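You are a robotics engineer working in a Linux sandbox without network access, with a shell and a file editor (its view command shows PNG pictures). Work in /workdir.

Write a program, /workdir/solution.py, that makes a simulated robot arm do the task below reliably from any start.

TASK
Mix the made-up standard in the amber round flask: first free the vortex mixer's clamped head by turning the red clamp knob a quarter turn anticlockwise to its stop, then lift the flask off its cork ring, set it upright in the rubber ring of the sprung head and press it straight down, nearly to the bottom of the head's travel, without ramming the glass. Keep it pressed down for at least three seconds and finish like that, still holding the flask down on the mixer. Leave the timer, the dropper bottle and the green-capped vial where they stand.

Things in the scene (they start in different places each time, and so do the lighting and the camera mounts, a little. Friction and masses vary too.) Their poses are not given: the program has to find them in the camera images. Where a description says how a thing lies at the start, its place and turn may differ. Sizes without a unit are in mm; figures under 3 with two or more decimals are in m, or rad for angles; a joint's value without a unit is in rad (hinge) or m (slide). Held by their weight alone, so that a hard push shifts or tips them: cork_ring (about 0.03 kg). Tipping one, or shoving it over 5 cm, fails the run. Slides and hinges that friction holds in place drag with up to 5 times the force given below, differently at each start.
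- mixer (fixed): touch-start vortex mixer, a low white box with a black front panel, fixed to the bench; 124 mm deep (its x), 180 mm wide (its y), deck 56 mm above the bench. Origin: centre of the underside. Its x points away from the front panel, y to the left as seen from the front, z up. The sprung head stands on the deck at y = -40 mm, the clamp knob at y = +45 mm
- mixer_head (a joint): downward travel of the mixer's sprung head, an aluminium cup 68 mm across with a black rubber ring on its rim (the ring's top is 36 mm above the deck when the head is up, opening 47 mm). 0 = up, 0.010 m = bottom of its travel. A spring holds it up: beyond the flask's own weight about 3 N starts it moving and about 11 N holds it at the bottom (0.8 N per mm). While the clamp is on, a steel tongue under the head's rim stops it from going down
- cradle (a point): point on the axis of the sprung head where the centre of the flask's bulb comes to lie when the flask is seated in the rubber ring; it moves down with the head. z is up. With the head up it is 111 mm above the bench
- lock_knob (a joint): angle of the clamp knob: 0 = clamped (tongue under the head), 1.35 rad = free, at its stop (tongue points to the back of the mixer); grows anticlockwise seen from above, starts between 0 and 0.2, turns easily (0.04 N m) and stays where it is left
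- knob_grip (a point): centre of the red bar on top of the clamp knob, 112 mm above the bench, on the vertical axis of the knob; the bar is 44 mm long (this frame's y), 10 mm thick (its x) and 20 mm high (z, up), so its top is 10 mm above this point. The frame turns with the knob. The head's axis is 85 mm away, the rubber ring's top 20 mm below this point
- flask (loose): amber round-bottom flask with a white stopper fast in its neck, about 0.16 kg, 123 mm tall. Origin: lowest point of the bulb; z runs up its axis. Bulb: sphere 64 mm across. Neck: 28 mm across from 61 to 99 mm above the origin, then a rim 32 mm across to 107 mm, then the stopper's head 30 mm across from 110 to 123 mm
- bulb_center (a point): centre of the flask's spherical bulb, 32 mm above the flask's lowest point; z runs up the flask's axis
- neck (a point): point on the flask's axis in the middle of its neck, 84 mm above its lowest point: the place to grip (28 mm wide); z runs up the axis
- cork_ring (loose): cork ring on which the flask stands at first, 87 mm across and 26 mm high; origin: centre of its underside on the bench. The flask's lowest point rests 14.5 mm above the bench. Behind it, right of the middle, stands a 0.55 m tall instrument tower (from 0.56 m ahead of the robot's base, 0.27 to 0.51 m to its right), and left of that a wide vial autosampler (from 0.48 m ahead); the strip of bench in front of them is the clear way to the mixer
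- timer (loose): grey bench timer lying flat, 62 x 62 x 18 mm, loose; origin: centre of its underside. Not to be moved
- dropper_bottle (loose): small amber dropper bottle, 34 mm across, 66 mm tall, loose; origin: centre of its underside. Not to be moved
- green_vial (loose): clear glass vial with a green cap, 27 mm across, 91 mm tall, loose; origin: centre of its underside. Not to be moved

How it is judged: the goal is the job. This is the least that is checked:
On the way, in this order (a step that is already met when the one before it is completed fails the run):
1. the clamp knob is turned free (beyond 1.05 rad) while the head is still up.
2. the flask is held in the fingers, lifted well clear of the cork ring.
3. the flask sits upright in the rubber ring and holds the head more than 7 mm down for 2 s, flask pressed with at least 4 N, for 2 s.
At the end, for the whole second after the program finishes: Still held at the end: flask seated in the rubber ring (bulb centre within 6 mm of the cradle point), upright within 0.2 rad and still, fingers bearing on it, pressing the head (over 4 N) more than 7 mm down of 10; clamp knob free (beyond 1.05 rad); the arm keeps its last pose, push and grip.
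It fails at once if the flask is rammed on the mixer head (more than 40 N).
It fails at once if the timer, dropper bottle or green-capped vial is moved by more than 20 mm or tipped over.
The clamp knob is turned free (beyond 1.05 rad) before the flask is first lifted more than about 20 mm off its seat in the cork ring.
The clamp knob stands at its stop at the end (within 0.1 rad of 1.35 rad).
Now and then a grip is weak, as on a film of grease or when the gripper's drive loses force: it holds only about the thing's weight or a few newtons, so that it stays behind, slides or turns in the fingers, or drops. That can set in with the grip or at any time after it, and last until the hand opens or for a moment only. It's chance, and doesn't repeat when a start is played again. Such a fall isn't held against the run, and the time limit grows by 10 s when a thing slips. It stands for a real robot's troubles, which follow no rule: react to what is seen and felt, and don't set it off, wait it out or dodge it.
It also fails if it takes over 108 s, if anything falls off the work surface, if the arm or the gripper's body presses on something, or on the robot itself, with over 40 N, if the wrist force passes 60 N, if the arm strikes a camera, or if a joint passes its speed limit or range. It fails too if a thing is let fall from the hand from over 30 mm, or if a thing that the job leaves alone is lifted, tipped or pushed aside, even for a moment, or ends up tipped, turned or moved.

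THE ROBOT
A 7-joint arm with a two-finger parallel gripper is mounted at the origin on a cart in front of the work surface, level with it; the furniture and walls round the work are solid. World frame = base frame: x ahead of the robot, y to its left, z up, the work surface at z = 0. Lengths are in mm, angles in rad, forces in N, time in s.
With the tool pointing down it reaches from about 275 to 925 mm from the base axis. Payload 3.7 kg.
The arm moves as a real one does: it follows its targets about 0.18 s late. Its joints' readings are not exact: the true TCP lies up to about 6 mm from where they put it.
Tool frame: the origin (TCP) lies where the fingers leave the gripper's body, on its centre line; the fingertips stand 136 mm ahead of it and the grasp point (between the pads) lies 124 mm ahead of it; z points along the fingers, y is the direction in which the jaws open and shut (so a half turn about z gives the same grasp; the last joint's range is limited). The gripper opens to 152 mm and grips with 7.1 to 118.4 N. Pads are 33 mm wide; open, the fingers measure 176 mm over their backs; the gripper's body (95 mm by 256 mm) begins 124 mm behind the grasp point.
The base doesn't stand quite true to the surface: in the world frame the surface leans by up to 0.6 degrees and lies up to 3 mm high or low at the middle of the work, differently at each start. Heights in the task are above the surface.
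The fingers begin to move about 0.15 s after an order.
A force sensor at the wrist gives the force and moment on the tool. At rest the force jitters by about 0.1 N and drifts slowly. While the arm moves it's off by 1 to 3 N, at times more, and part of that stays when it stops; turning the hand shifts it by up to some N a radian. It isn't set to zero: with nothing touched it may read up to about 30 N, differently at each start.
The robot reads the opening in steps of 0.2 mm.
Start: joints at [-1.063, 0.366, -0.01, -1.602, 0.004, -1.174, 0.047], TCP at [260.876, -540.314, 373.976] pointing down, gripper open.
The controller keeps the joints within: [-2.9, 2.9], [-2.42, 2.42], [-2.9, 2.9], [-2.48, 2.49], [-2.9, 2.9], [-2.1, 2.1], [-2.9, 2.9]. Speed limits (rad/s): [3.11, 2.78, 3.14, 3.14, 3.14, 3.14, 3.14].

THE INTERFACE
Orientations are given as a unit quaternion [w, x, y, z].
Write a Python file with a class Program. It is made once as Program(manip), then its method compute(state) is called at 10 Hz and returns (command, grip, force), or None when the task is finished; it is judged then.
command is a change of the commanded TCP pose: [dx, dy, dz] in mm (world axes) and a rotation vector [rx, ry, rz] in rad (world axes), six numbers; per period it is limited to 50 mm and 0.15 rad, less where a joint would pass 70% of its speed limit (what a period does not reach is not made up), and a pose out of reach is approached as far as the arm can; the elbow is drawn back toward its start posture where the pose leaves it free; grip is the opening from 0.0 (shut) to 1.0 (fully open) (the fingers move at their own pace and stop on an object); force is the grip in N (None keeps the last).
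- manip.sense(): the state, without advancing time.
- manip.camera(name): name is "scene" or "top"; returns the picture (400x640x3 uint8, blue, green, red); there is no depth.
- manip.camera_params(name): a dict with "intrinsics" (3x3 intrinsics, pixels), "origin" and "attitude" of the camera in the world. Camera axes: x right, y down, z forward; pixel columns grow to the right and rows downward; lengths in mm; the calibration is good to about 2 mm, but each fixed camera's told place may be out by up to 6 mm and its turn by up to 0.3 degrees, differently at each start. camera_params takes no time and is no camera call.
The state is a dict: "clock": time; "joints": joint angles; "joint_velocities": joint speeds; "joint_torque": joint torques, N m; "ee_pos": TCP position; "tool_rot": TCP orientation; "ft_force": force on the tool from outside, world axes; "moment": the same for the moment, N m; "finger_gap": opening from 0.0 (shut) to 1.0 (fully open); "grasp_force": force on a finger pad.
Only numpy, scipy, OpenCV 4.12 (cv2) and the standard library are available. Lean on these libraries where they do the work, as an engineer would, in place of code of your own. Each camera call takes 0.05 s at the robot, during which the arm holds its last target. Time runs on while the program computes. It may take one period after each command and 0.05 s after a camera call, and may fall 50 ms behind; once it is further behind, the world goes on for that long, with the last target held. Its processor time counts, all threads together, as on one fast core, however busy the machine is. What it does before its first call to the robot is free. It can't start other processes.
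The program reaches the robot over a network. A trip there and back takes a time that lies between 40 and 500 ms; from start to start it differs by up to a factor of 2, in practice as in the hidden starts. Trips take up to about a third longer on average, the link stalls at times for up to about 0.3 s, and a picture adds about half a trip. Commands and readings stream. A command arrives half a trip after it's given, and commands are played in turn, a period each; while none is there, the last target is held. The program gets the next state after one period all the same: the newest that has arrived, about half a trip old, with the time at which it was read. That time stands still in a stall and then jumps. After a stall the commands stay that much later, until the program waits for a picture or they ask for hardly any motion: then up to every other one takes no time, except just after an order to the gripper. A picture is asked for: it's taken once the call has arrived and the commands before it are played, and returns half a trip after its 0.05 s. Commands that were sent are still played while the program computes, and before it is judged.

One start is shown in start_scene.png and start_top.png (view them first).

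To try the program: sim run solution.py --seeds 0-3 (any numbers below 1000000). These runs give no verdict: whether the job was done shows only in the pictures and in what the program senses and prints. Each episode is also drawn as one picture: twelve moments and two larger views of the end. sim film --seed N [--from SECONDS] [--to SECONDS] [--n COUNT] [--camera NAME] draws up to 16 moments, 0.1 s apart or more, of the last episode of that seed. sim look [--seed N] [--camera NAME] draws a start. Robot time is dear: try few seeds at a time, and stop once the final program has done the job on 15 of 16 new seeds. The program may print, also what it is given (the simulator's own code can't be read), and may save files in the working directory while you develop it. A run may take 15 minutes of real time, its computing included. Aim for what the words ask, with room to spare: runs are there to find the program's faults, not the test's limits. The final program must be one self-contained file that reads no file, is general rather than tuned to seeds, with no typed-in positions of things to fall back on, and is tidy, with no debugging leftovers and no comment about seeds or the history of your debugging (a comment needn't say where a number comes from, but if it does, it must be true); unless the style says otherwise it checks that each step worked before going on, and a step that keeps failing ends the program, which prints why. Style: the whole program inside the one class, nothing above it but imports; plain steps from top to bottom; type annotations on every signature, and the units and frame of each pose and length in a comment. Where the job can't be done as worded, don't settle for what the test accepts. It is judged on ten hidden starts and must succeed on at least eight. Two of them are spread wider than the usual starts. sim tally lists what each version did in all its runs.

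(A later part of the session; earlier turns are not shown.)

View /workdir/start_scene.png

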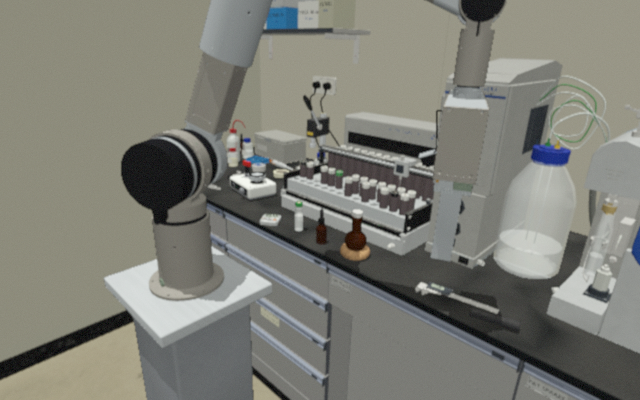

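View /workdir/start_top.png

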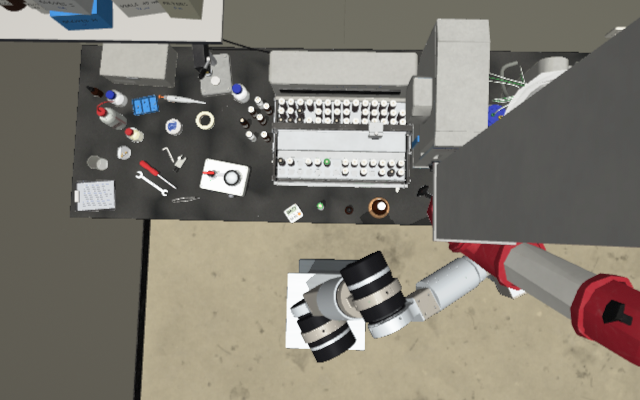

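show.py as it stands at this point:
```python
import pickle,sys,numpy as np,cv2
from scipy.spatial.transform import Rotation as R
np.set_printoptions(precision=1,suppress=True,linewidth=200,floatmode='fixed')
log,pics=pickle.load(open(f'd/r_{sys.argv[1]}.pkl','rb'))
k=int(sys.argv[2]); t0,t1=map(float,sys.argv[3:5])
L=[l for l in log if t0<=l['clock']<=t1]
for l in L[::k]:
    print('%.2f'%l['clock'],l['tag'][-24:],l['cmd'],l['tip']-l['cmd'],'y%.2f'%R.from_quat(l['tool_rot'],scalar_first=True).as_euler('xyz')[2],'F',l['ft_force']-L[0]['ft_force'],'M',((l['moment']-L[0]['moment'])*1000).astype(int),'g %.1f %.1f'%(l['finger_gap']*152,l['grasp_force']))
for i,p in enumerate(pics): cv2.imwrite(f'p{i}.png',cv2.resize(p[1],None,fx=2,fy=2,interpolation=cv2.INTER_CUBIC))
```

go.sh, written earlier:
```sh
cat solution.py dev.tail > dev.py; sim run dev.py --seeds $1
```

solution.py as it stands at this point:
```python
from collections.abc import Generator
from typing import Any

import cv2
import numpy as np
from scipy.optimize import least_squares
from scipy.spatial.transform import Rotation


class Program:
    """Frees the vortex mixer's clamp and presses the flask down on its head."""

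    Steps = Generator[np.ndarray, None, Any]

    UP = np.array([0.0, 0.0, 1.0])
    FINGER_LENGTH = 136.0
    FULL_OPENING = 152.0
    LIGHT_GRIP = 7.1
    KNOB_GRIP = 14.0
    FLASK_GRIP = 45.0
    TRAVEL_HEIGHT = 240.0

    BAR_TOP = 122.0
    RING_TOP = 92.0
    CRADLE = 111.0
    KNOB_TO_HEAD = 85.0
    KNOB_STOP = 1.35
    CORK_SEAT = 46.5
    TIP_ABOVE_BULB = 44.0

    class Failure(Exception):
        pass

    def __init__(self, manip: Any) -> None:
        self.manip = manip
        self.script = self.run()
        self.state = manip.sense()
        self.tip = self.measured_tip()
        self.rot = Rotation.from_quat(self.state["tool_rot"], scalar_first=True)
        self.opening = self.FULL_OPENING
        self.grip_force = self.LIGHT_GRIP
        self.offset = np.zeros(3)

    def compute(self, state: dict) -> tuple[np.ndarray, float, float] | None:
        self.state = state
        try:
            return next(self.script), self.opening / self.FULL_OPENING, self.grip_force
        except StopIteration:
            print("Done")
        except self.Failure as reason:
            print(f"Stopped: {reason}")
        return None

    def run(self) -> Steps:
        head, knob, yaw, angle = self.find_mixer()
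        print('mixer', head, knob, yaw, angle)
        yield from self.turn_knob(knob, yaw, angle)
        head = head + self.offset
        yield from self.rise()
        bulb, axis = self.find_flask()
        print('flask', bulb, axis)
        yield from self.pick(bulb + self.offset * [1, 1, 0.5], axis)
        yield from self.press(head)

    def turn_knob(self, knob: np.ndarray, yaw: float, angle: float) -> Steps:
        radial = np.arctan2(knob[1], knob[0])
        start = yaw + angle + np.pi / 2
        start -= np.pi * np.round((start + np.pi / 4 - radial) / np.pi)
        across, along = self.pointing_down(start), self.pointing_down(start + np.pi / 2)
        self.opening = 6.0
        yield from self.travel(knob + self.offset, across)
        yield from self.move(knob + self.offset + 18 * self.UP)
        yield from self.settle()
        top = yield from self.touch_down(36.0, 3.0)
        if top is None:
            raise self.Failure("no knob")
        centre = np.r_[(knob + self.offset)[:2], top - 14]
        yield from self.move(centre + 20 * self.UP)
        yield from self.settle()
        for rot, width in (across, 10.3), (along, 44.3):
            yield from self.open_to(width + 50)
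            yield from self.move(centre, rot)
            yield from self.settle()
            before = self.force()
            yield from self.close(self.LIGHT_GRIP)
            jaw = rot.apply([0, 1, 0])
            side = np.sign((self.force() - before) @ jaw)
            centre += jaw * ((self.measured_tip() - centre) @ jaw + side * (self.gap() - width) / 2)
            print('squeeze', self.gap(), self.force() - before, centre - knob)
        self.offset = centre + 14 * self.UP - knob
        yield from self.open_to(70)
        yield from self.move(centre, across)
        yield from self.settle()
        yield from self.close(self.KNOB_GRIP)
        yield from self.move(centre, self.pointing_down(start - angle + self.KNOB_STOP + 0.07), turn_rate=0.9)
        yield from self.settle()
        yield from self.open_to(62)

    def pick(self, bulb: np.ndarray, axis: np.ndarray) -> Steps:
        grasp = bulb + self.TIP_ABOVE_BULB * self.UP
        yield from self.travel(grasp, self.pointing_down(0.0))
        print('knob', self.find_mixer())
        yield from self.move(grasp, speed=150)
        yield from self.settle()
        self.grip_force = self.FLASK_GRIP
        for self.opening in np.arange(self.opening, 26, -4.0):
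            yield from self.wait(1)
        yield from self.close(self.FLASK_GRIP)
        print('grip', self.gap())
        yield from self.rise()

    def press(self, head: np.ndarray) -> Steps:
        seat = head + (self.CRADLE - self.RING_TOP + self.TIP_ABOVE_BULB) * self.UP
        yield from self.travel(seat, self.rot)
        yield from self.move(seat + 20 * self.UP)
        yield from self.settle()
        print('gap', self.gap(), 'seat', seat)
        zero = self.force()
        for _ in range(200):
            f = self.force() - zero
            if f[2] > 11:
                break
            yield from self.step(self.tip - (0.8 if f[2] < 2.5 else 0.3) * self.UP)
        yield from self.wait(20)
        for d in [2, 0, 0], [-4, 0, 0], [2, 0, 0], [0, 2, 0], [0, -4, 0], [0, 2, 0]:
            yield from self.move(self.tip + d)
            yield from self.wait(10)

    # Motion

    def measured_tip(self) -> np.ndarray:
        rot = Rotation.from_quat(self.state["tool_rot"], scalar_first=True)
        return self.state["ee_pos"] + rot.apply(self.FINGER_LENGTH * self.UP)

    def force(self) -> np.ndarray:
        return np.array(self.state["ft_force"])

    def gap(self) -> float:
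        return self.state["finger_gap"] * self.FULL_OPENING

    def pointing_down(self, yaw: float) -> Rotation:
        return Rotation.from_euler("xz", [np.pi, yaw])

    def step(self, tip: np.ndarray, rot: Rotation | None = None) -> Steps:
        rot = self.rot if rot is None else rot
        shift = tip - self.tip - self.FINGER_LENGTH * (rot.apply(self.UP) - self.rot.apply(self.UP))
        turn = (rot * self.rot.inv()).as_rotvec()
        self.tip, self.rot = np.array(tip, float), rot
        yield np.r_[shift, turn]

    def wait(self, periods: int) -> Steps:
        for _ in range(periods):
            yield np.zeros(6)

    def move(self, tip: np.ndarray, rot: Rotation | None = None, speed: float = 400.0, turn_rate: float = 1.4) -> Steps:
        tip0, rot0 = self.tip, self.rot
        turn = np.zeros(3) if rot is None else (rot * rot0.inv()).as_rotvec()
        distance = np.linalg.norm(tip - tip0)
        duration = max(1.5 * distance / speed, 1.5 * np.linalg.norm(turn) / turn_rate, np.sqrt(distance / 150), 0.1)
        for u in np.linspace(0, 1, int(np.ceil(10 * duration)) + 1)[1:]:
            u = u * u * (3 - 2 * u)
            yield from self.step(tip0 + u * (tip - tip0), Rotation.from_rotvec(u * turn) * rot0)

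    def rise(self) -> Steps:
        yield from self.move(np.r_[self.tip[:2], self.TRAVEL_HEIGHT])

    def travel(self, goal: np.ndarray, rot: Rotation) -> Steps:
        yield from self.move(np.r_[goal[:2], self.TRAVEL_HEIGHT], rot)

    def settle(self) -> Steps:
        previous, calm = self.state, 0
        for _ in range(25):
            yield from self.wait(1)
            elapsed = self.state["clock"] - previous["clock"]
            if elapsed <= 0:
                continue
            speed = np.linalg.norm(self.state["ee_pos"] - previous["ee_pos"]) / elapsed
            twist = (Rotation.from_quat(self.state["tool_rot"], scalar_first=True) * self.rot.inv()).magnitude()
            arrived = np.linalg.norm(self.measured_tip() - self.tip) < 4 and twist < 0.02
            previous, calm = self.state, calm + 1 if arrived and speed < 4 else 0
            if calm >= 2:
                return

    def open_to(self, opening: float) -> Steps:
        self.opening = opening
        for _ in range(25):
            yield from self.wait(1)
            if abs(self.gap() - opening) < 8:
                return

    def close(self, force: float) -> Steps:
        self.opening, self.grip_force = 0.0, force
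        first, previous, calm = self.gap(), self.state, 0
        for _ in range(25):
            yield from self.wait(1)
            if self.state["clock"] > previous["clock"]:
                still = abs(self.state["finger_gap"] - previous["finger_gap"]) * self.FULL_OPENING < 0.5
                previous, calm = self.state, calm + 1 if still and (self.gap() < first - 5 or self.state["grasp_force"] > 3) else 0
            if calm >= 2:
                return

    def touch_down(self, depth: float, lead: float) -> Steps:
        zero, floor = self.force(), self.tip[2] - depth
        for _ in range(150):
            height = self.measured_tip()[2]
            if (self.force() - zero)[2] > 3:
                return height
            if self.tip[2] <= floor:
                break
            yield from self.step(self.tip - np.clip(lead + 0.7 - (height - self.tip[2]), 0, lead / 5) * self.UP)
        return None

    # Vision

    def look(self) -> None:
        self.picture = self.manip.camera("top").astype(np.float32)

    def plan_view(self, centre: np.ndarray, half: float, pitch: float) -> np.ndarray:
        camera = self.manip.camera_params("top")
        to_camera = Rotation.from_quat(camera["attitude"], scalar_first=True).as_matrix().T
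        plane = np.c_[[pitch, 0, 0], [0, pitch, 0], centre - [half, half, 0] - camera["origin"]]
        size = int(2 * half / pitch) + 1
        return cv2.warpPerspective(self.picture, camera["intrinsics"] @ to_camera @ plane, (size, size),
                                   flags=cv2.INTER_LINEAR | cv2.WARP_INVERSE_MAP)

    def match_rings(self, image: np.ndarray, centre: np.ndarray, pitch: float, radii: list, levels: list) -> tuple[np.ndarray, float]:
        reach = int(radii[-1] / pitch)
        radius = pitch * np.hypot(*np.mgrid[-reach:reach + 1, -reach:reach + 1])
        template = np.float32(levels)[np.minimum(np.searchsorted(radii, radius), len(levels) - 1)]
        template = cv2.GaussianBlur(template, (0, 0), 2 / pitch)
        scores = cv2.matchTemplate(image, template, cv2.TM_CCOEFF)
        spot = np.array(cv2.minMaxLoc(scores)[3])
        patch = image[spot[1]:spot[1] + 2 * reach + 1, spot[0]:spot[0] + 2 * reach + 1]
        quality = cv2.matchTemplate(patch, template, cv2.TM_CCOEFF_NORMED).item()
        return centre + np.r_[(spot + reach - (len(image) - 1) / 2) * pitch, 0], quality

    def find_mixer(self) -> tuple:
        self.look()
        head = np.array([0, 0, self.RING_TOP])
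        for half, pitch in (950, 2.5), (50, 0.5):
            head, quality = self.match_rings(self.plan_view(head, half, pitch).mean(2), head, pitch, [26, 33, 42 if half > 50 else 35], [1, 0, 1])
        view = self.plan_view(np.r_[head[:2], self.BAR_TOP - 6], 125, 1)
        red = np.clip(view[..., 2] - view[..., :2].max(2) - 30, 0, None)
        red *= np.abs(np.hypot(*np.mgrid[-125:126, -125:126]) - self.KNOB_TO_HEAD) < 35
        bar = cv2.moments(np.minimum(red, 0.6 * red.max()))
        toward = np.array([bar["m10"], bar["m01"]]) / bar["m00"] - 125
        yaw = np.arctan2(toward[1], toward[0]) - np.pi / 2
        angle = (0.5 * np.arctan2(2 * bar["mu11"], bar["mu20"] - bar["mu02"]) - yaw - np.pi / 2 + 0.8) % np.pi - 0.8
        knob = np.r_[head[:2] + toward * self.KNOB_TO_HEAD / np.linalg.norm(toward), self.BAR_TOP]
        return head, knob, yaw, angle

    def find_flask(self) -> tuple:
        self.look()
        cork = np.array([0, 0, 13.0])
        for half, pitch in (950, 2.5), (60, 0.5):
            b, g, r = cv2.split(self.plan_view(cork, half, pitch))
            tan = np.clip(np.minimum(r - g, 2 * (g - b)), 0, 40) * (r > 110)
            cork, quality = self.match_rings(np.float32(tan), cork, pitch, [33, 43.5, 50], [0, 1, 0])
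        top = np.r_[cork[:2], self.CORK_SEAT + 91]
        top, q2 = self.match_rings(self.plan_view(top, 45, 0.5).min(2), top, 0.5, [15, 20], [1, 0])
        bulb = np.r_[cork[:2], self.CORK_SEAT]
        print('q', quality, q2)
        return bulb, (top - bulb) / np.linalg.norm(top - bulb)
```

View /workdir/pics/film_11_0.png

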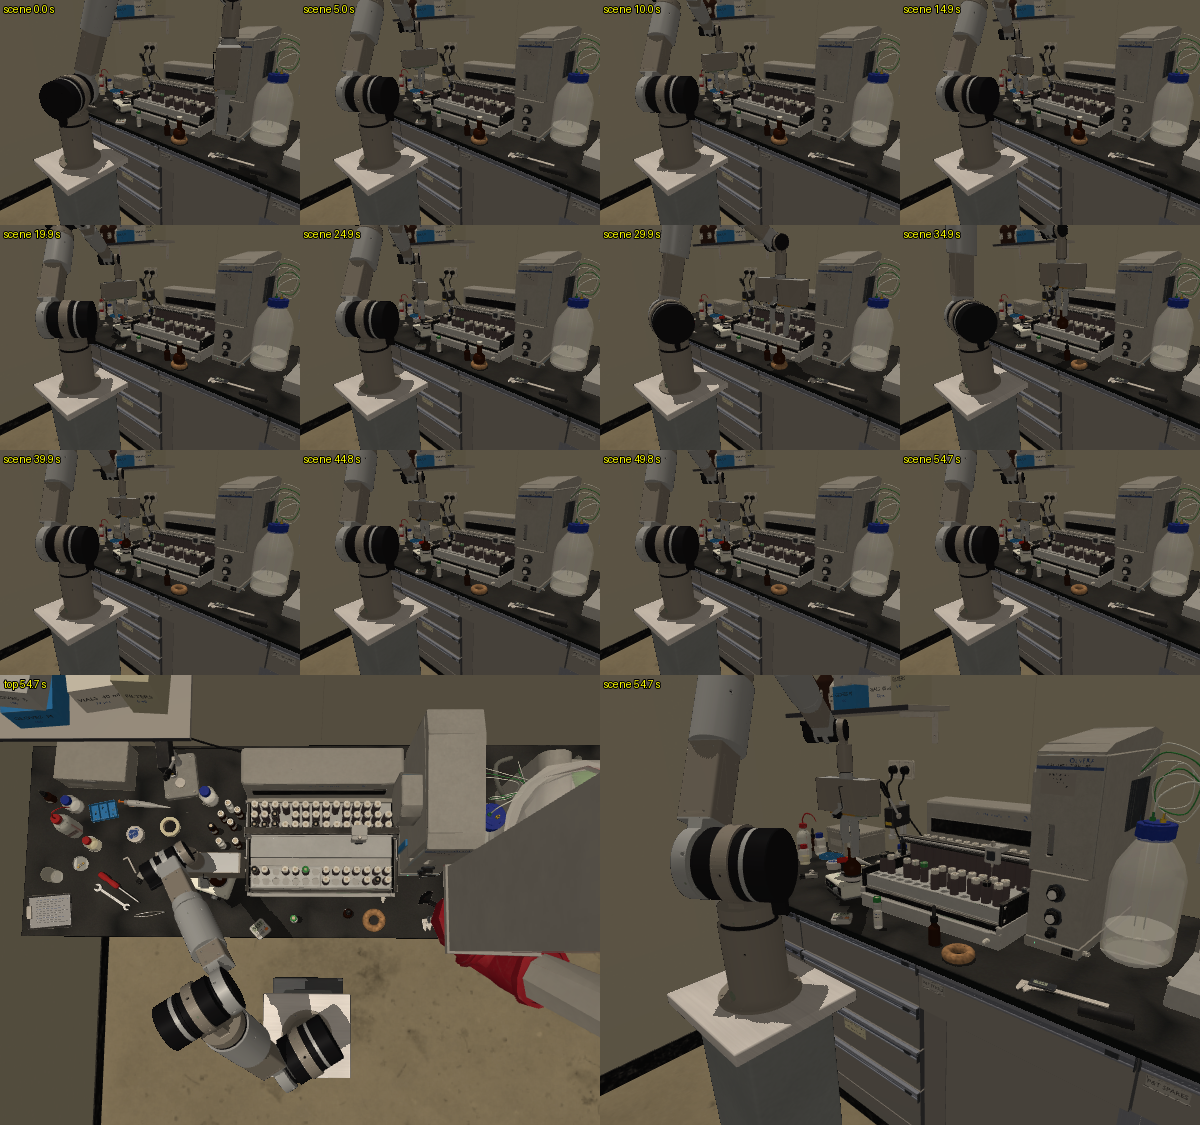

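```bash
cd /workdir; python3 show.py 326298 3 40 52 | cut -c1-150; cat > e2.tail <<'E'

class Program(Program):
    def run(s):
        bulb,axis=s.find_flask()
        g=bulb+[-4.8,3.3,4.5-32]
        s.opening=45
        yield from s.travel(g,s.pointing_down(0))
        for h in (124,118,110,104,98,92,86,80,74,68,63):
            yield from s.move(g+[0,0,h],speed=150); yield from s.settle()
            s.grip_force=15
            for s.opening in np.arange(s.opening,24,-4.): yield from s.wait(1)
            yield from s.wait(7)
            print(h,s.measured_tip()[2]-g[2],s.gap(),s.force())
            s.opening=42; yield from s.wait(4)
E
cat solution.py dev.tail e2.tail > e2.py; sim run e2.py --seeds 0
```

```text
40.08 press/move [562.6 418.7 202.5] [-3.0 -0.6 39.9] y0.01 F [0.0 0.0 0.0] M [0 0 0] g 27.7 44.9
40.38 press/move [562.6 418.7 178.1] [ 4.9 -0.3 50.8] y-0.00 F [ 3.0 -1.4  2.5] M [-230 -286   15] g 27.7 44.9
40.68 press/settle [562.6 418.7 178.1] [ 0.8 -0.6 11.0] y-0.00 F [ 0.7 -1.7 -1.2] M [-177  -25    0] g 27.7 44.9
40.98 press/settle [562.6 418.7 178.1] [ 0.4 -0.4  1.3] y-0.00 F [ 1.0 -0.9  0.7] M [-178  -36    6] g 27.7 44.9
41.28 press/settle [562.6 418.7 178.1] [-0.9 -1.3 -0.1] y0.00 F [ 1.3 -0.7  0.7] M [-183  -39    4] g 27.7 44.9
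41.58 press/settle [562.6 418.7 178.1] [-2.2 -2.3 -1.4] y0.00 F [-0.3 -1.7 -0.2] M [-323  118    7] g 27.7 44.9
41.88 press/settle [562.6 418.7 178.1] [-0.1 -0.6  0.4] y0.00 F [ 0.9 -1.3  0.4] M [-184  -31    6] g 27.7 44.9
42.18 press [562.6 418.7 176.5] [ 0.3 -0.3  2.2] y-0.00 F [ 0.8 -1.0  0.4] M [-188  -29    7] g 27.7 44.9
42.48 press [562.6 418.7 174.1] [ 0.2 -0.4  4.3] y-0.00 F [ 0.8 -1.1  0.4] M [-181  -34    1] g 27.7 44.9
42.77 press [562.6 418.7 171.7] [ 0.5 -0.1  4.8] y-0.00 F [ 0.7 -1.1  0.1] M [-188  -25    0] g 27.7 44.9
43.08 press [562.6 418.7 169.3] [1.1 0.4 5.2] y-0.00 F [ 0.7 -1.2  0.3] M [-190  -26   11] g 27.7 44.9
43.38 press [562.6 418.7 166.9] [1.8 0.9 5.7] y-0.00 F [ 0.5 -1.0  0.5] M [-195  -20   10] g 27.7 44.9
43.68 press [562.6 418.7 164.5] [1.4 0.6 5.4] y-0.00 F [ 0.7 -1.5  0.6] M [-208   -9    3] g 27.7 44.9
43.98 press [562.6 418.7 162.1] [ 0.4 -0.1  4.7] y-0.00 F [ 1.0 -1.1  0.5] M [-190  -30    0] g 27.7 44.9
44.28 press [562.6 418.7 159.7] [ 0.3 -0.3  4.5] y-0.00 F [ 0.5 -0.8  0.2] M [-186  -20    0] g 27.7 44.9
44.58 press [562.6 418.7 157.3] [ 0.3 -0.3  4.4] y-0.00 F [ 0.9 -1.2  0.4] M [-184  -26    7] g 27.7 44.9
44.88 press [562.6 418.7 154.9] [ 0.3 -0.3  4.4] y-0.00 F [ 0.9 -1.2  0.3] M [-187  -36    1] g 27.7 44.9
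45.18 press [562.6 418.7 153.5] [-0.0  0.7  3.8] y0.00 F [-1.3  1.7  5.4] M [604 623   8] g 27.7 44.9
45.48 press [562.6 418.7 152.6] [0.4 0.7 2.5] y0.00 F [-0.7  3.3  6.9] M [1166  439   43] g 27.7 45.0
45.78 press [562.6 418.7 151.7] [0.6 0.6 2.5] y0.00 F [-0.3  3.9  7.5] M [1415  341   39] g 27.7 45.0
46.08 press [562.6 418.7 150.8] [0.7 0.6 2.5] y0.00 F [-0.7  4.3  8.2] M [1421  337   31] g 27.7 45.0
46.38 press [562.6 418.7 149.9] [0.7 0.7 2.6] y0.00 F [-0.7  4.3  8.6] M [1432  338   25] g 27.7 45.0
46.68 press [562.6 418.7 149.0] [0.8 0.7 2.7] y0.00 F [-0.7  4.2  9.3] M [1438  347   23] g 27.7 45.0
46.98 press [562.6 418.7 148.1] [0.8 0.7 2.8] y0.00 F [-0.7  4.3 10.2] M [1431  358   19] g 27.7 45.0
47.28 press [562.6 418.7 147.2] [0.9 0.8 2.9] y0.00 F [-0.7  4.4 10.7] M [1448  342   36] g 27.7 45.0
47.58 press [562.6 418.7 146.3] [1.0 0.8 3.0] y0.00 F [-0.8  3.9 11.2] M [1436  365   31] g 27.7 45.0
47.88 press [562.6 418.7 146.3] [1.0 0.8 2.2] y0.00 F [-0.7  4.1 12.0] M [1411  390   23] g 27.7 45.0
48.18 press [562.6 418.7 146.3] [1.0 0.8 1.7] y0.00 F [-0.5  4.2 12.4] M [1427  388   32] g 27.7 44.9
48.48 press [562.6 418.7 146.3] [1.0 0.8 1.6] y0.00 F [-0.4  4.4 12.5] M [1470  340   37] g 27.7 44.9
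48.77 press [562.6 418.7 146.3] [0.9 0.8 1.6] y0.00 F [-0.3  4.5 12.5] M [1512  286   34] g 27.7 45.0
49.08 press [562.6 418.7 146.3] [0.9 0.8 1.5] y0.00 F [-0.2  4.5 12.7] M [1547  246   38] g 27.7 45.0
49.38 press [562.6 418.7 146.3] [0.9 0.7 1.5] y0.00 F [ 0.1  4.8 12.6] M [1585  204   40] g 27.7 45.0
49.67 press/move [563.6 418.7 146.3] [-0.1  0.7  1.4] y0.00 F [ 0.1  4.7 12.7] M [1611  179   34] g 27.7 45.0
49.98 press [564.6 418.7 146.3] [-1.2  0.7  1.4] y0.00 F [ 0.2  4.8 12.8] M [1674  149   37] g 27.7 45.0
50.28 press [564.6 418.7 146.3] [-1.3  0.6  0.1] y0.00 F [ 0.6  6.0 20.1] M [1999   22   20] g 27.7 45.0
50.58 press [564.6 418.7 146.3] [-1.3  0.6  0.1] y0.00 F [ 0.4  6.0 20.0] M [1999   18   15] g 27.7 45.0
50.88 press/move [562.6 418.7 146.3] [0.7 0.6 0.1] y0.00 F [ 0.5  5.9 20.1] M [1994   27   15] g 27.7 45.0
51.18 press [560.6 418.7 146.3] [2.7 0.6 0.1] y0.00 F [ 0.4  6.0 20.1] M [2000   13   12] g 27.7 45.0
51.48 press [560.6 418.7 146.3] [2.6 0.9 0.0] y0.00 F [ 0.7  4.6 23.5] M [1522  -73    6] g 27.7 44.9
51.78 press [560.6 418.7 146.3] [ 2.7  0.9 -0.0] y0.00 F [ 0.5  4.7 25.1] M [1545  -22    1] g 27.7 44.9
seed 0: ran (32.29 s, 0.06 s of it while the program computed)
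  peaks (forces smoothed over 0.04 s; joint_speed as a share of its limit): {'wrist_N': 11.33, 'joint_speed': 0.15}
  printed:
    q 0.83847576379776 0.9513282775878906
    124 124.72504192171462 24.991080797481636 [  5.49  13.55 -23.73]
    118 118.21917843617916 28.200944386149004 [  6.78  12.62 -16.7 ]
    110 110.43635822090755 29.118048268625394 [  6.05  13.22 -24.81]
    104 104.81546765660687 29.34732423924449 [  6.    13.76 -24.4 ]
    98 98.62170883897204 29.118048268625394 [  5.91  13.24 -23.36]
    92 92.75185525394653 28.888772298006295 [  6.03  14.08 -24.18]
    86 86.56237426665024 28.430220356768103 [  6.03  13.67 -23.53]
    80 80.85889014982348 28.430220356768103 [  5.91  14.32 -23.15]
    74 74.50921921756313 28.430220356768103 [  5.8   14.01 -23.3 ]
    68 68.7070371596675 27.74239244491081 [  6.02  13.78 -24.14]
    63 63.6469572549274 27.054564533053515 [  6.18  13.08 -22.85]
    Done
    log 311198
seed 0 drawn, picture: /workdir/pics/film_12_0.png
1 run
```

```bash
cd /workdir; cat > e2.tail <<'E'

class Program(Program):
    def run(s):
        bulb,axis=s.find_flask()
        g=bulb+[-4.8,3.3,4.5-32]
        s.opening=45
        yield from s.travel(g,s.pointing_down(0))
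        yield from s.move(g+[0,0,113],speed=150); yield from s.settle()
        for s.opening in np.arange(s.opening,24,-4.): yield from s.wait(1)
        yield from s.close(7.1)
        f0=s.force()
        for i in range(130):
            yield from s.step(s.tip-[0,0,.6 if s.tip[2]-g[2]>68 else .25])
            if i%2: print('%.1f %.2f %.1f'%(s.measured_tip()[2]-g[2],s.gap(),s.state['grasp_force']),s.force()-f0)
            if (s.force()-f0)[2]>32 or s.tip[2]-g[2]<55: break
        s.opening=42; yield from s.wait(4)
E
cat solution.py dev.tail e2.tail > e2.py; sim run e2.py --seeds 0
```

```text
seed 0: ran (20.14 s)
  peaks (forces smoothed over 0.04 s; joint_speed as a share of its limit): {'wrist_N': 17.32, 'joint_speed': 0.15}
  printed:
    q 0.83847576379776 0.9513282775878906
    113.7 29.35 7.1 [-0.17  0.24 -0.17]
    113.5 29.35 7.1 [ 0.42 -0.68  5.86]
    113.2 29.35 7.1 [ 0.66 -0.21 15.97]
    112.3 29.35 7.1 [ 1.8  -0.76 16.33]
    111.2 29.58 7.1 [ 1.41 -0.77 16.28]
    110.1 29.58 7.1 [ 0.8  -0.74 15.79]
    109.1 29.58 7.1 [ 0.48 -0.61 16.35]
    108.0 29.58 7.1 [ 0.06 -0.22 16.34]
    107.0 29.58 7.1 [-0.26  0.24 16.  ]
    105.9 29.58 7.1 [-0.52  0.44 16.54]
    104.9 29.58 7.1 [-0.72  0.57 16.24]
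    103.9 29.58 7.1 [-0.93  0.79 15.93]
    102.9 29.58 7.1 [-0.75  1.28 16.46]
    101.9 29.58 7.1 [-1.26  1.23 16.52]
    100.9 29.58 7.1 [-1.44  1.4  15.98]
    100.0 29.58 7.1 [-1.46  1.26 16.55]
    99.0 29.58 7.1 [-1.64  1.66 16.01]
    98.0 29.58 7.0 [-1.43  1.71 15.88]
    97.1 29.58 7.0 [-1.53  1.39 15.97]
    96.2 29.35 7.0 [-0.85  1.04 15.61]
    94.9 29.35 7.0 [-0.52  1.1  15.18]
    93.6 29.35 7.0 [ 0.14  0.81 15.24]
    92.4 29.12 7.0 [-0.06  0.96 14.63]
    91.1 29.12 7.0 [ 0.05  0.93 14.5 ]
    89.9 28.89 7.1 [ 0.02  0.95 14.36]
    88.7 28.66 7.0 [-0.06  1.06 14.69]
    87.6 28.66 7.1 [ 0.33  1.08 15.65]
    86.4 28.66 7.1 [-0.07  0.92 15.54]
    85.2 28.66 7.1 [ 0.38  1.16 15.25]
    83.9 28.66 7.1 [ 0.02  1.34 15.31]
    82.7 28.66 7.1 [ 0.06  1.1  15.52]
    81.5 28.89 7.1 [ 0.06  1.35 15.47]
    80.3 28.89 7.1 [ 0.38  1.45 15.67]
    79.1 28.89 7.1 [ 0.5   1.38 15.44]
    77.9 28.89 7.1 [ 0.52  1.45 15.72]
    76.6 28.89 7.1 [ 0.06  1.87 15.56]
    75.4 28.89 7.1 [ 0.68  2.03 15.53]
    74.2 28.89 7.1 [ 0.41  2.13 15.37]
    73.0 28.66 7.1 [ 0.62  1.77 15.34]
    72.0 28.66 7.1 [ 0.58  2.12 15.5 ]
    71.5 28.66 7.1 [ 0.42  2.08 15.28]
    71.0 28.66 7.1 [ 0.29  2.26 16.03]
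    70.5 28.66 7.1 [ 0.21  2.23 16.47]
    70.0 28.66 7.1 [ 0.3   2.61 15.89]
    69.5 28.66 7.1 [ 0.34  2.75 16.59]
    69.0 28.66 7.1 [ 0.48  2.46 16.01]
    68.4 28.66 7.1 [ 0.43  2.87 16.17]
    67.9 28.43 7.1 [ 0.53  2.59 15.41]
    67.4 28.43 7.1 [ 0.32  2.87 15.86]
    66.9 28.43 7.1 [ 0.23  2.92 15.25]
    66.4 28.20 7.1 [ 0.45  3.13 15.86]
    65.8 28.20 7.1 [ 0.48  3.13 16.12]
    65.1 27.74 6.5 [ 1.06  4.17 12.45]
    64.5 27.51 6.6 [ 1.02  4.09 12.13]
    64.1 27.51 6.7 [ 0.49  3.89 13.69]
    63.7 27.51 6.9 [-0.12  3.76 15.76]
    63.3 27.51 7.1 [ 0.2   3.44 16.02]
    62.8 27.51 7.2 [ 0.19  3.9  17.03]
    62.3 27.51 7.2 [ 0.1   3.84 17.04]
    61.8 27.51 7.2 [ 0.23  3.96 17.13]
    61.3 27.51 7.2 [ 0.05  4.05 17.07]
    60.8 27.51 7.2 [ 0.59  4.27 16.29]
    60.3 27.51 7.2 [ 0.67  4.45 16.2 ]
    Done
    log 311198
seed 0 drawn, picture: /workdir/pics/film_13_0.png
1 run
```

```bash
cd /workdir; cat > edit.py <<'E'
s=open('solution.py').read()
a=s.index('    def run(self)'); b=s.index('    # Motion')
s=s[:a]+'''    def run(self) -> Steps:
        head, knob, yaw, angle = self.find_mixer()
        print('mixer', head, knob, yaw, angle)
        yield from self.turn_knob(knob, yaw, angle)
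        head = head + self.offset
        yield from self.rise()
        bulb, axis = self.find_flask()
        print('flask', bulb, axis)
        for _ in range(3):
            yield from self.pick(bulb + self.offset * [1, 1, 0.5], axis)
            if self.gap() > 24:
                break
            self.opening = 62
        yield from self.press(head)

    def turn_knob(self, knob: np.ndarray, yaw: float, angle: float) -> Steps:
        radial = np.arctan2(knob[1], knob[0])
        start = yaw + angle + np.pi / 2
        start -= np.pi * np.round((start + np.pi / 4 - radial) / np.pi)
        across, along = self.pointing_down(start), self.pointing_down(start + np.pi / 2)
        self.opening = 6.0
        yield from self.travel(knob + self.offset, across)
        yield from self.move(knob + self.offset + 18 * self.UP)
        yield from self.settle()
        top = yield from self.touch_down(36.0, 3.0)
        if top is None:
            raise self.Failure("no knob")
        centre = np.r_[(knob + self.offset)[:2], top - 13]
        yield from self.move(centre + 19 * self.UP)
        yield from self.wait(2)
        for rot, width in (across, 9.9), (along, 43.8):
            yield from self.open_to(width + 50)
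            yield from self.move(centre, rot)
            yield from self.settle()
            before = self.force()
            yield from self.close(self.LIGHT_GRIP)
            jaw = rot.apply([0, 1, 0])
            side = np.sign((self.force() - before) @ jaw)
            centre += jaw * ((self.measured_tip() - centre) @ jaw + side * (self.gap() - width) / 2)
            print('squeeze', self.gap(), self.force() - before, centre - knob)
        self.offset = centre + 13 * self.UP - knob
        yield from self.open_to(70)
        yield from self.move(centre, across)
        yield from self.settle()
        yield from self.close(self.KNOB_GRIP)
        yield from self.move(centre, self.pointing_down(start - angle + self.KNOB_STOP + 0.05), turn_rate=0.9)
        yield from self.settle()
        yield from self.open_to(62)

    def pick(self, bulb: np.ndarray, axis: np.ndarray) -> Steps:
        grasp = bulb + 44 * self.UP
        yield from self.travel(grasp, self.pointing_down(0.0))
        print('knob', self.find_mixer()[3])
        yield from self.move(grasp, speed=150)
        yield from self.settle()
        self.grip_force = self.LIGHT_GRIP
        for self.opening in np.linspace(self.opening, 32.5, 8):
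            yield from self.wait(1)
        yield from self.wait(4)
        z = yield from self.touch_down(32, 2.5)
        print('shoulder', z - bulb[2], self.gap())
        yield from self.move(np.r_[self.tip[:2], z + 1.5])
        yield from self.wait(3)
        f = self.force()
        yield from self.close(self.FLASK_GRIP)
        print('grip', self.gap(), self.state['grasp_force'], self.measured_tip()[2] - z, self.force() - f)
        yield from self.rise()

    def press(self, head: np.ndarray) -> Steps:
        seat = head + (self.CRADLE - self.RING_TOP + 29) * self.UP
        yield from self.travel(seat, self.rot)
        yield from self.move(seat + 20 * self.UP)
        yield from self.settle()
        print('gap', self.gap(), 'seat', seat)
        zero = self.force()
        since = None
        for _ in range(250):
            f = self.force() - zero
            lead = self.measured_tip()[2] - self.tip[2]
            side = np.linalg.norm(f[:2])
            good = 11.3 < f[2] < 14 and side < 2.5
            if good or since is not None and 10.8 < f[2] < 18 and side < 4:
                since = since or self.state["clock"]
                if self.state["clock"] - since > 3.5:
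                    break
                yield from self.wait(1)
                continue
            since = None
            shift = 0.06 * np.clip(f[:2], -6, 6) if side > 0.8 and f[2] > 1 else np.zeros(2)
            down = np.clip(0.09 * (12 - f[2]), -0.3, 0.7)
            if lead > 6:
                down = min(down, 0)
            yield from self.step(self.tip + np.r_[shift, -down])
        print('end', f, self.measured_tip() - seat, self.tip - seat, self.gap())

'''+s[b:]
s=s.replace("[0, 0, 13.0]","[0, 0, 24.0]").replace("self.CORK_SEAT + 91","self.CORK_SEAT + 85")
open('solution.py','w').write(s)
E
python3 edit.py; sh go.sh 2-7
```

```text
seed 2: ran (59.42 s, 0.05 s of it while the program computed)
  peaks (forces smoothed over 0.04 s; joint_speed as a share of its limit): {'wrist_N': 20.51, 'joint_speed': 0.39}
  printed:
    mixer [570.5 322.   92. ] [584.34 405.87 122.  ] -0.16353355523797775 0.13454069320944906
    squeeze 16.96642182581322 [-14.09  -4.07  10.03] [-5.98  0.17 -6.64]
    squeeze 43.791710388247644 [-0.71  4.38  0.38] [-5.94  1.51 -6.64]
    q 0.6893510818481445 0.9673791527748108
    flask [ 437.  -342.    46.5] [ 0.01 -0.02  1.  ]
    knob 1.3585097470128733
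    shoulder 23.74726785118044 32.55718782791186
    grip 32.55718782791186 5.785653255879879 -0.6974132851118213 [ 0.39  0.24 -0.65]
    gap 26.825288562434416 seat [564.56 323.51 146.36]
    end [-0.07  0.2  12.15] [-8.33  0.51 -6.99] [-9.88  0.82 -8.55] 26.825288562434416
    Done
    log 293542
seed 3: ran (55.58 s, 0.12 s of it while the program computed)
  peaks (forces smoothed over 0.04 s; joint_speed as a share of its limit): {'wrist_N': 19.02, 'joint_speed': 0.39}
  printed:
    mixer [432. 305.  92.] [451.97 387.62 122.  ] -0.2372011519609163 0.011200608429957848
    squeeze 9.858866736621195 [-4.31  0.25 -2.69] [ -1.05   0.24 -11.4 ]
    squeeze 57.5482686253935 [  6.28  13.26 -11.02] [  1.52  11.43 -11.4 ]
    q 0.8761050701141357 0.9529587626457214
    flask [ 425.5 -326.5   46.5] [-0.01  0.01  1.  ]
    knob 1.3728387239777085
    shoulder 25.357850333286592 32.55718782791186
    grip 32.55718782791186 4.58965502679348 -0.6178223418613982 [-0.3   0.28  0.51]
    gap 26.825288562434416 seat [433.52 316.43 141.6 ]
    end [ 2.21  2.3  11.93] [ -2.35   0.93 -11.  ] [ -3.58   1.8  -11.64] 26.825288562434416
    Done
    log 293190
seed 4: ran (57.08 s)
  peaks (forces smoothed over 0.04 s; joint_speed as a share of its limit): {'wrist_N': 23.62, 'joint_speed': 0.39}
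  printed:
    mixer [505.  296.5  92. ] [497.75 381.19 122.  ] 0.08544572165176545 0.15836663285192087
    squeeze 11.922350472193074 [12.97  5.63 -5.39] [ 4.45  1.11 -7.33]
    squeeze 43.791710388247644 [-2.24  4.93  0.04] [ 3.95  3.1  -7.33]
    q 0.8985064625740051 0.9396558403968811
    flask [ 420.5 -214.5   46.5] [0.01 0.01 1.  ]
    knob 1.3637023535235906
    shoulder 30.350381860705454 32.55718782791186
    grip 32.55718782791186 6.5844448283314705 -0.7710655477908404 [ 0.27 -0.17 -2.86]
    gap 26.825288562434416 seat [508.95 299.6  145.67]
    end [ 0.88  0.65 11.97] [ -4.38   0.64 -10.75] [ -6.17   0.95 -12.02] 26.825288562434416
    Done
    log 323922
seed 5: ran (58.9 s)
  peaks (forces smoothed over 0.04 s; joint_speed as a share of its limit): {'wrist_N': 17.41, 'joint_speed': 0.39}
  printed:
    mixer [575.5 334.   92. ] [572.31 418.94 122.  ] 0.037564692166449865 0.02091219570803804
    squeeze 10.088142707240294 [0.52 0.28 2.  ] [ 0.23  0.01 -6.75]
    squeeze 43.791710388247644 [-1.11  8.14 -1.83] [-0.05  4.76 -6.75]
    q 0.7357051968574524 0.7072117328643799
    flask [ 490.  -384.    46.5] [-0.07 -0.01  1.  ]
    knob 1.363636470970911
    shoulder 23.590899990091998 32.55718782791186
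    grip 32.55718782791186 4.3989197909832 -0.6765997763048972 [-0.04  0.06  0.13]
    gap 26.825288562434416 seat [575.45 338.76 146.25]
    end [ 0.53  0.53 11.92] [ -4.72   1.29 -10.97] [ -6.98   1.75 -12.53] 26.825288562434416
    Done
    log 287611
seed 6: ran (57.98 s, 0.05 s of it while the program computed)
  peaks (forces smoothed over 0.04 s; joint_speed as a share of its limit): {'wrist_N': 44.21, 'joint_speed': 0.39}
  printed:
    mixer [452.  308.5  92. ] [461.67 392.95 122.  ] -0.11396748391145328 0.22868768335739165
    squeeze 9.858866736621195 [3.56 1.96 2.49] [-0.24 -0.03 -6.8 ]
    squeeze 43.791710388247644 [-1.09 13.87 -6.2 ] [-0.95  6.17 -6.8 ]
    q 0.9124771356582642 0.9778903126716614
    flask [ 417.5 -304.5   46.5] [0.01 0.01 1.  ]
    knob 1.3913260524115454
    shoulder 27.43807246217537 32.55718782791186
    grip 32.55718782791186 7.5032534915953875 -0.41041817511390377 [-0.39 -0.08  0.2 ]
    gap 26.825288562434416 seat [451.05 314.67 146.2 ]
    end [ 0.4   1.08 12.85] [-0.64  0.72 -7.2 ] [-0.33  3.22 -4.79] 26.825288562434416
    Done
    log 308709
seed 7: ran (55.03 s)
  peaks (forces smoothed over 0.04 s; joint_speed as a share of its limit): {'wrist_N': 22.15, 'joint_speed': 0.39}
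  printed:
    mixer [508.5 333.5  92. ] [524.14 417.05 122.  ] -0.18508032529689422 0.18288970897782542
    squeeze 10.317418677859392 [-13.99  -4.78   5.34] [-3.35  0.01 -4.32]
    squeeze 43.791710388247644 [-1.74  5.26  0.16] [-3.34  2.54 -4.32]
    q 0.8984676003456116 0.9564534425735474
    flask [ 420.5 -276.5   46.5] [-0.01 -0.01  1.  ]
    knob 1.3748597379661722
    shoulder 23.476078729294258 32.55718782791186
    grip 32.55718782791186 4.250283306464553 -0.4931848516943944 [ 0.09 -0.09 -0.25]
    gap 26.825288562434416 seat [505.16 336.04 148.68]
    end [ 1.89  1.5  11.86] [ -0.54   0.05 -11.72] [ -1.93   0.61 -12.66] 26.825288562434416
    Done
    log 303128
seed 2 drawn, picture: /workdir/pics/film_19_2.png
seed 3 drawn, picture: /workdir/pics/film_19_3.png
seed 4 drawn, picture: /workdir/pics/film_19_4.png
seed 5 drawn, picture: /workdir/pics/film_19_5.png
seed 6 drawn, picture: /workdir/pics/film_19_6.png
seed 7 drawn, picture: /workdir/pics/film_19_7.png
6 run
```

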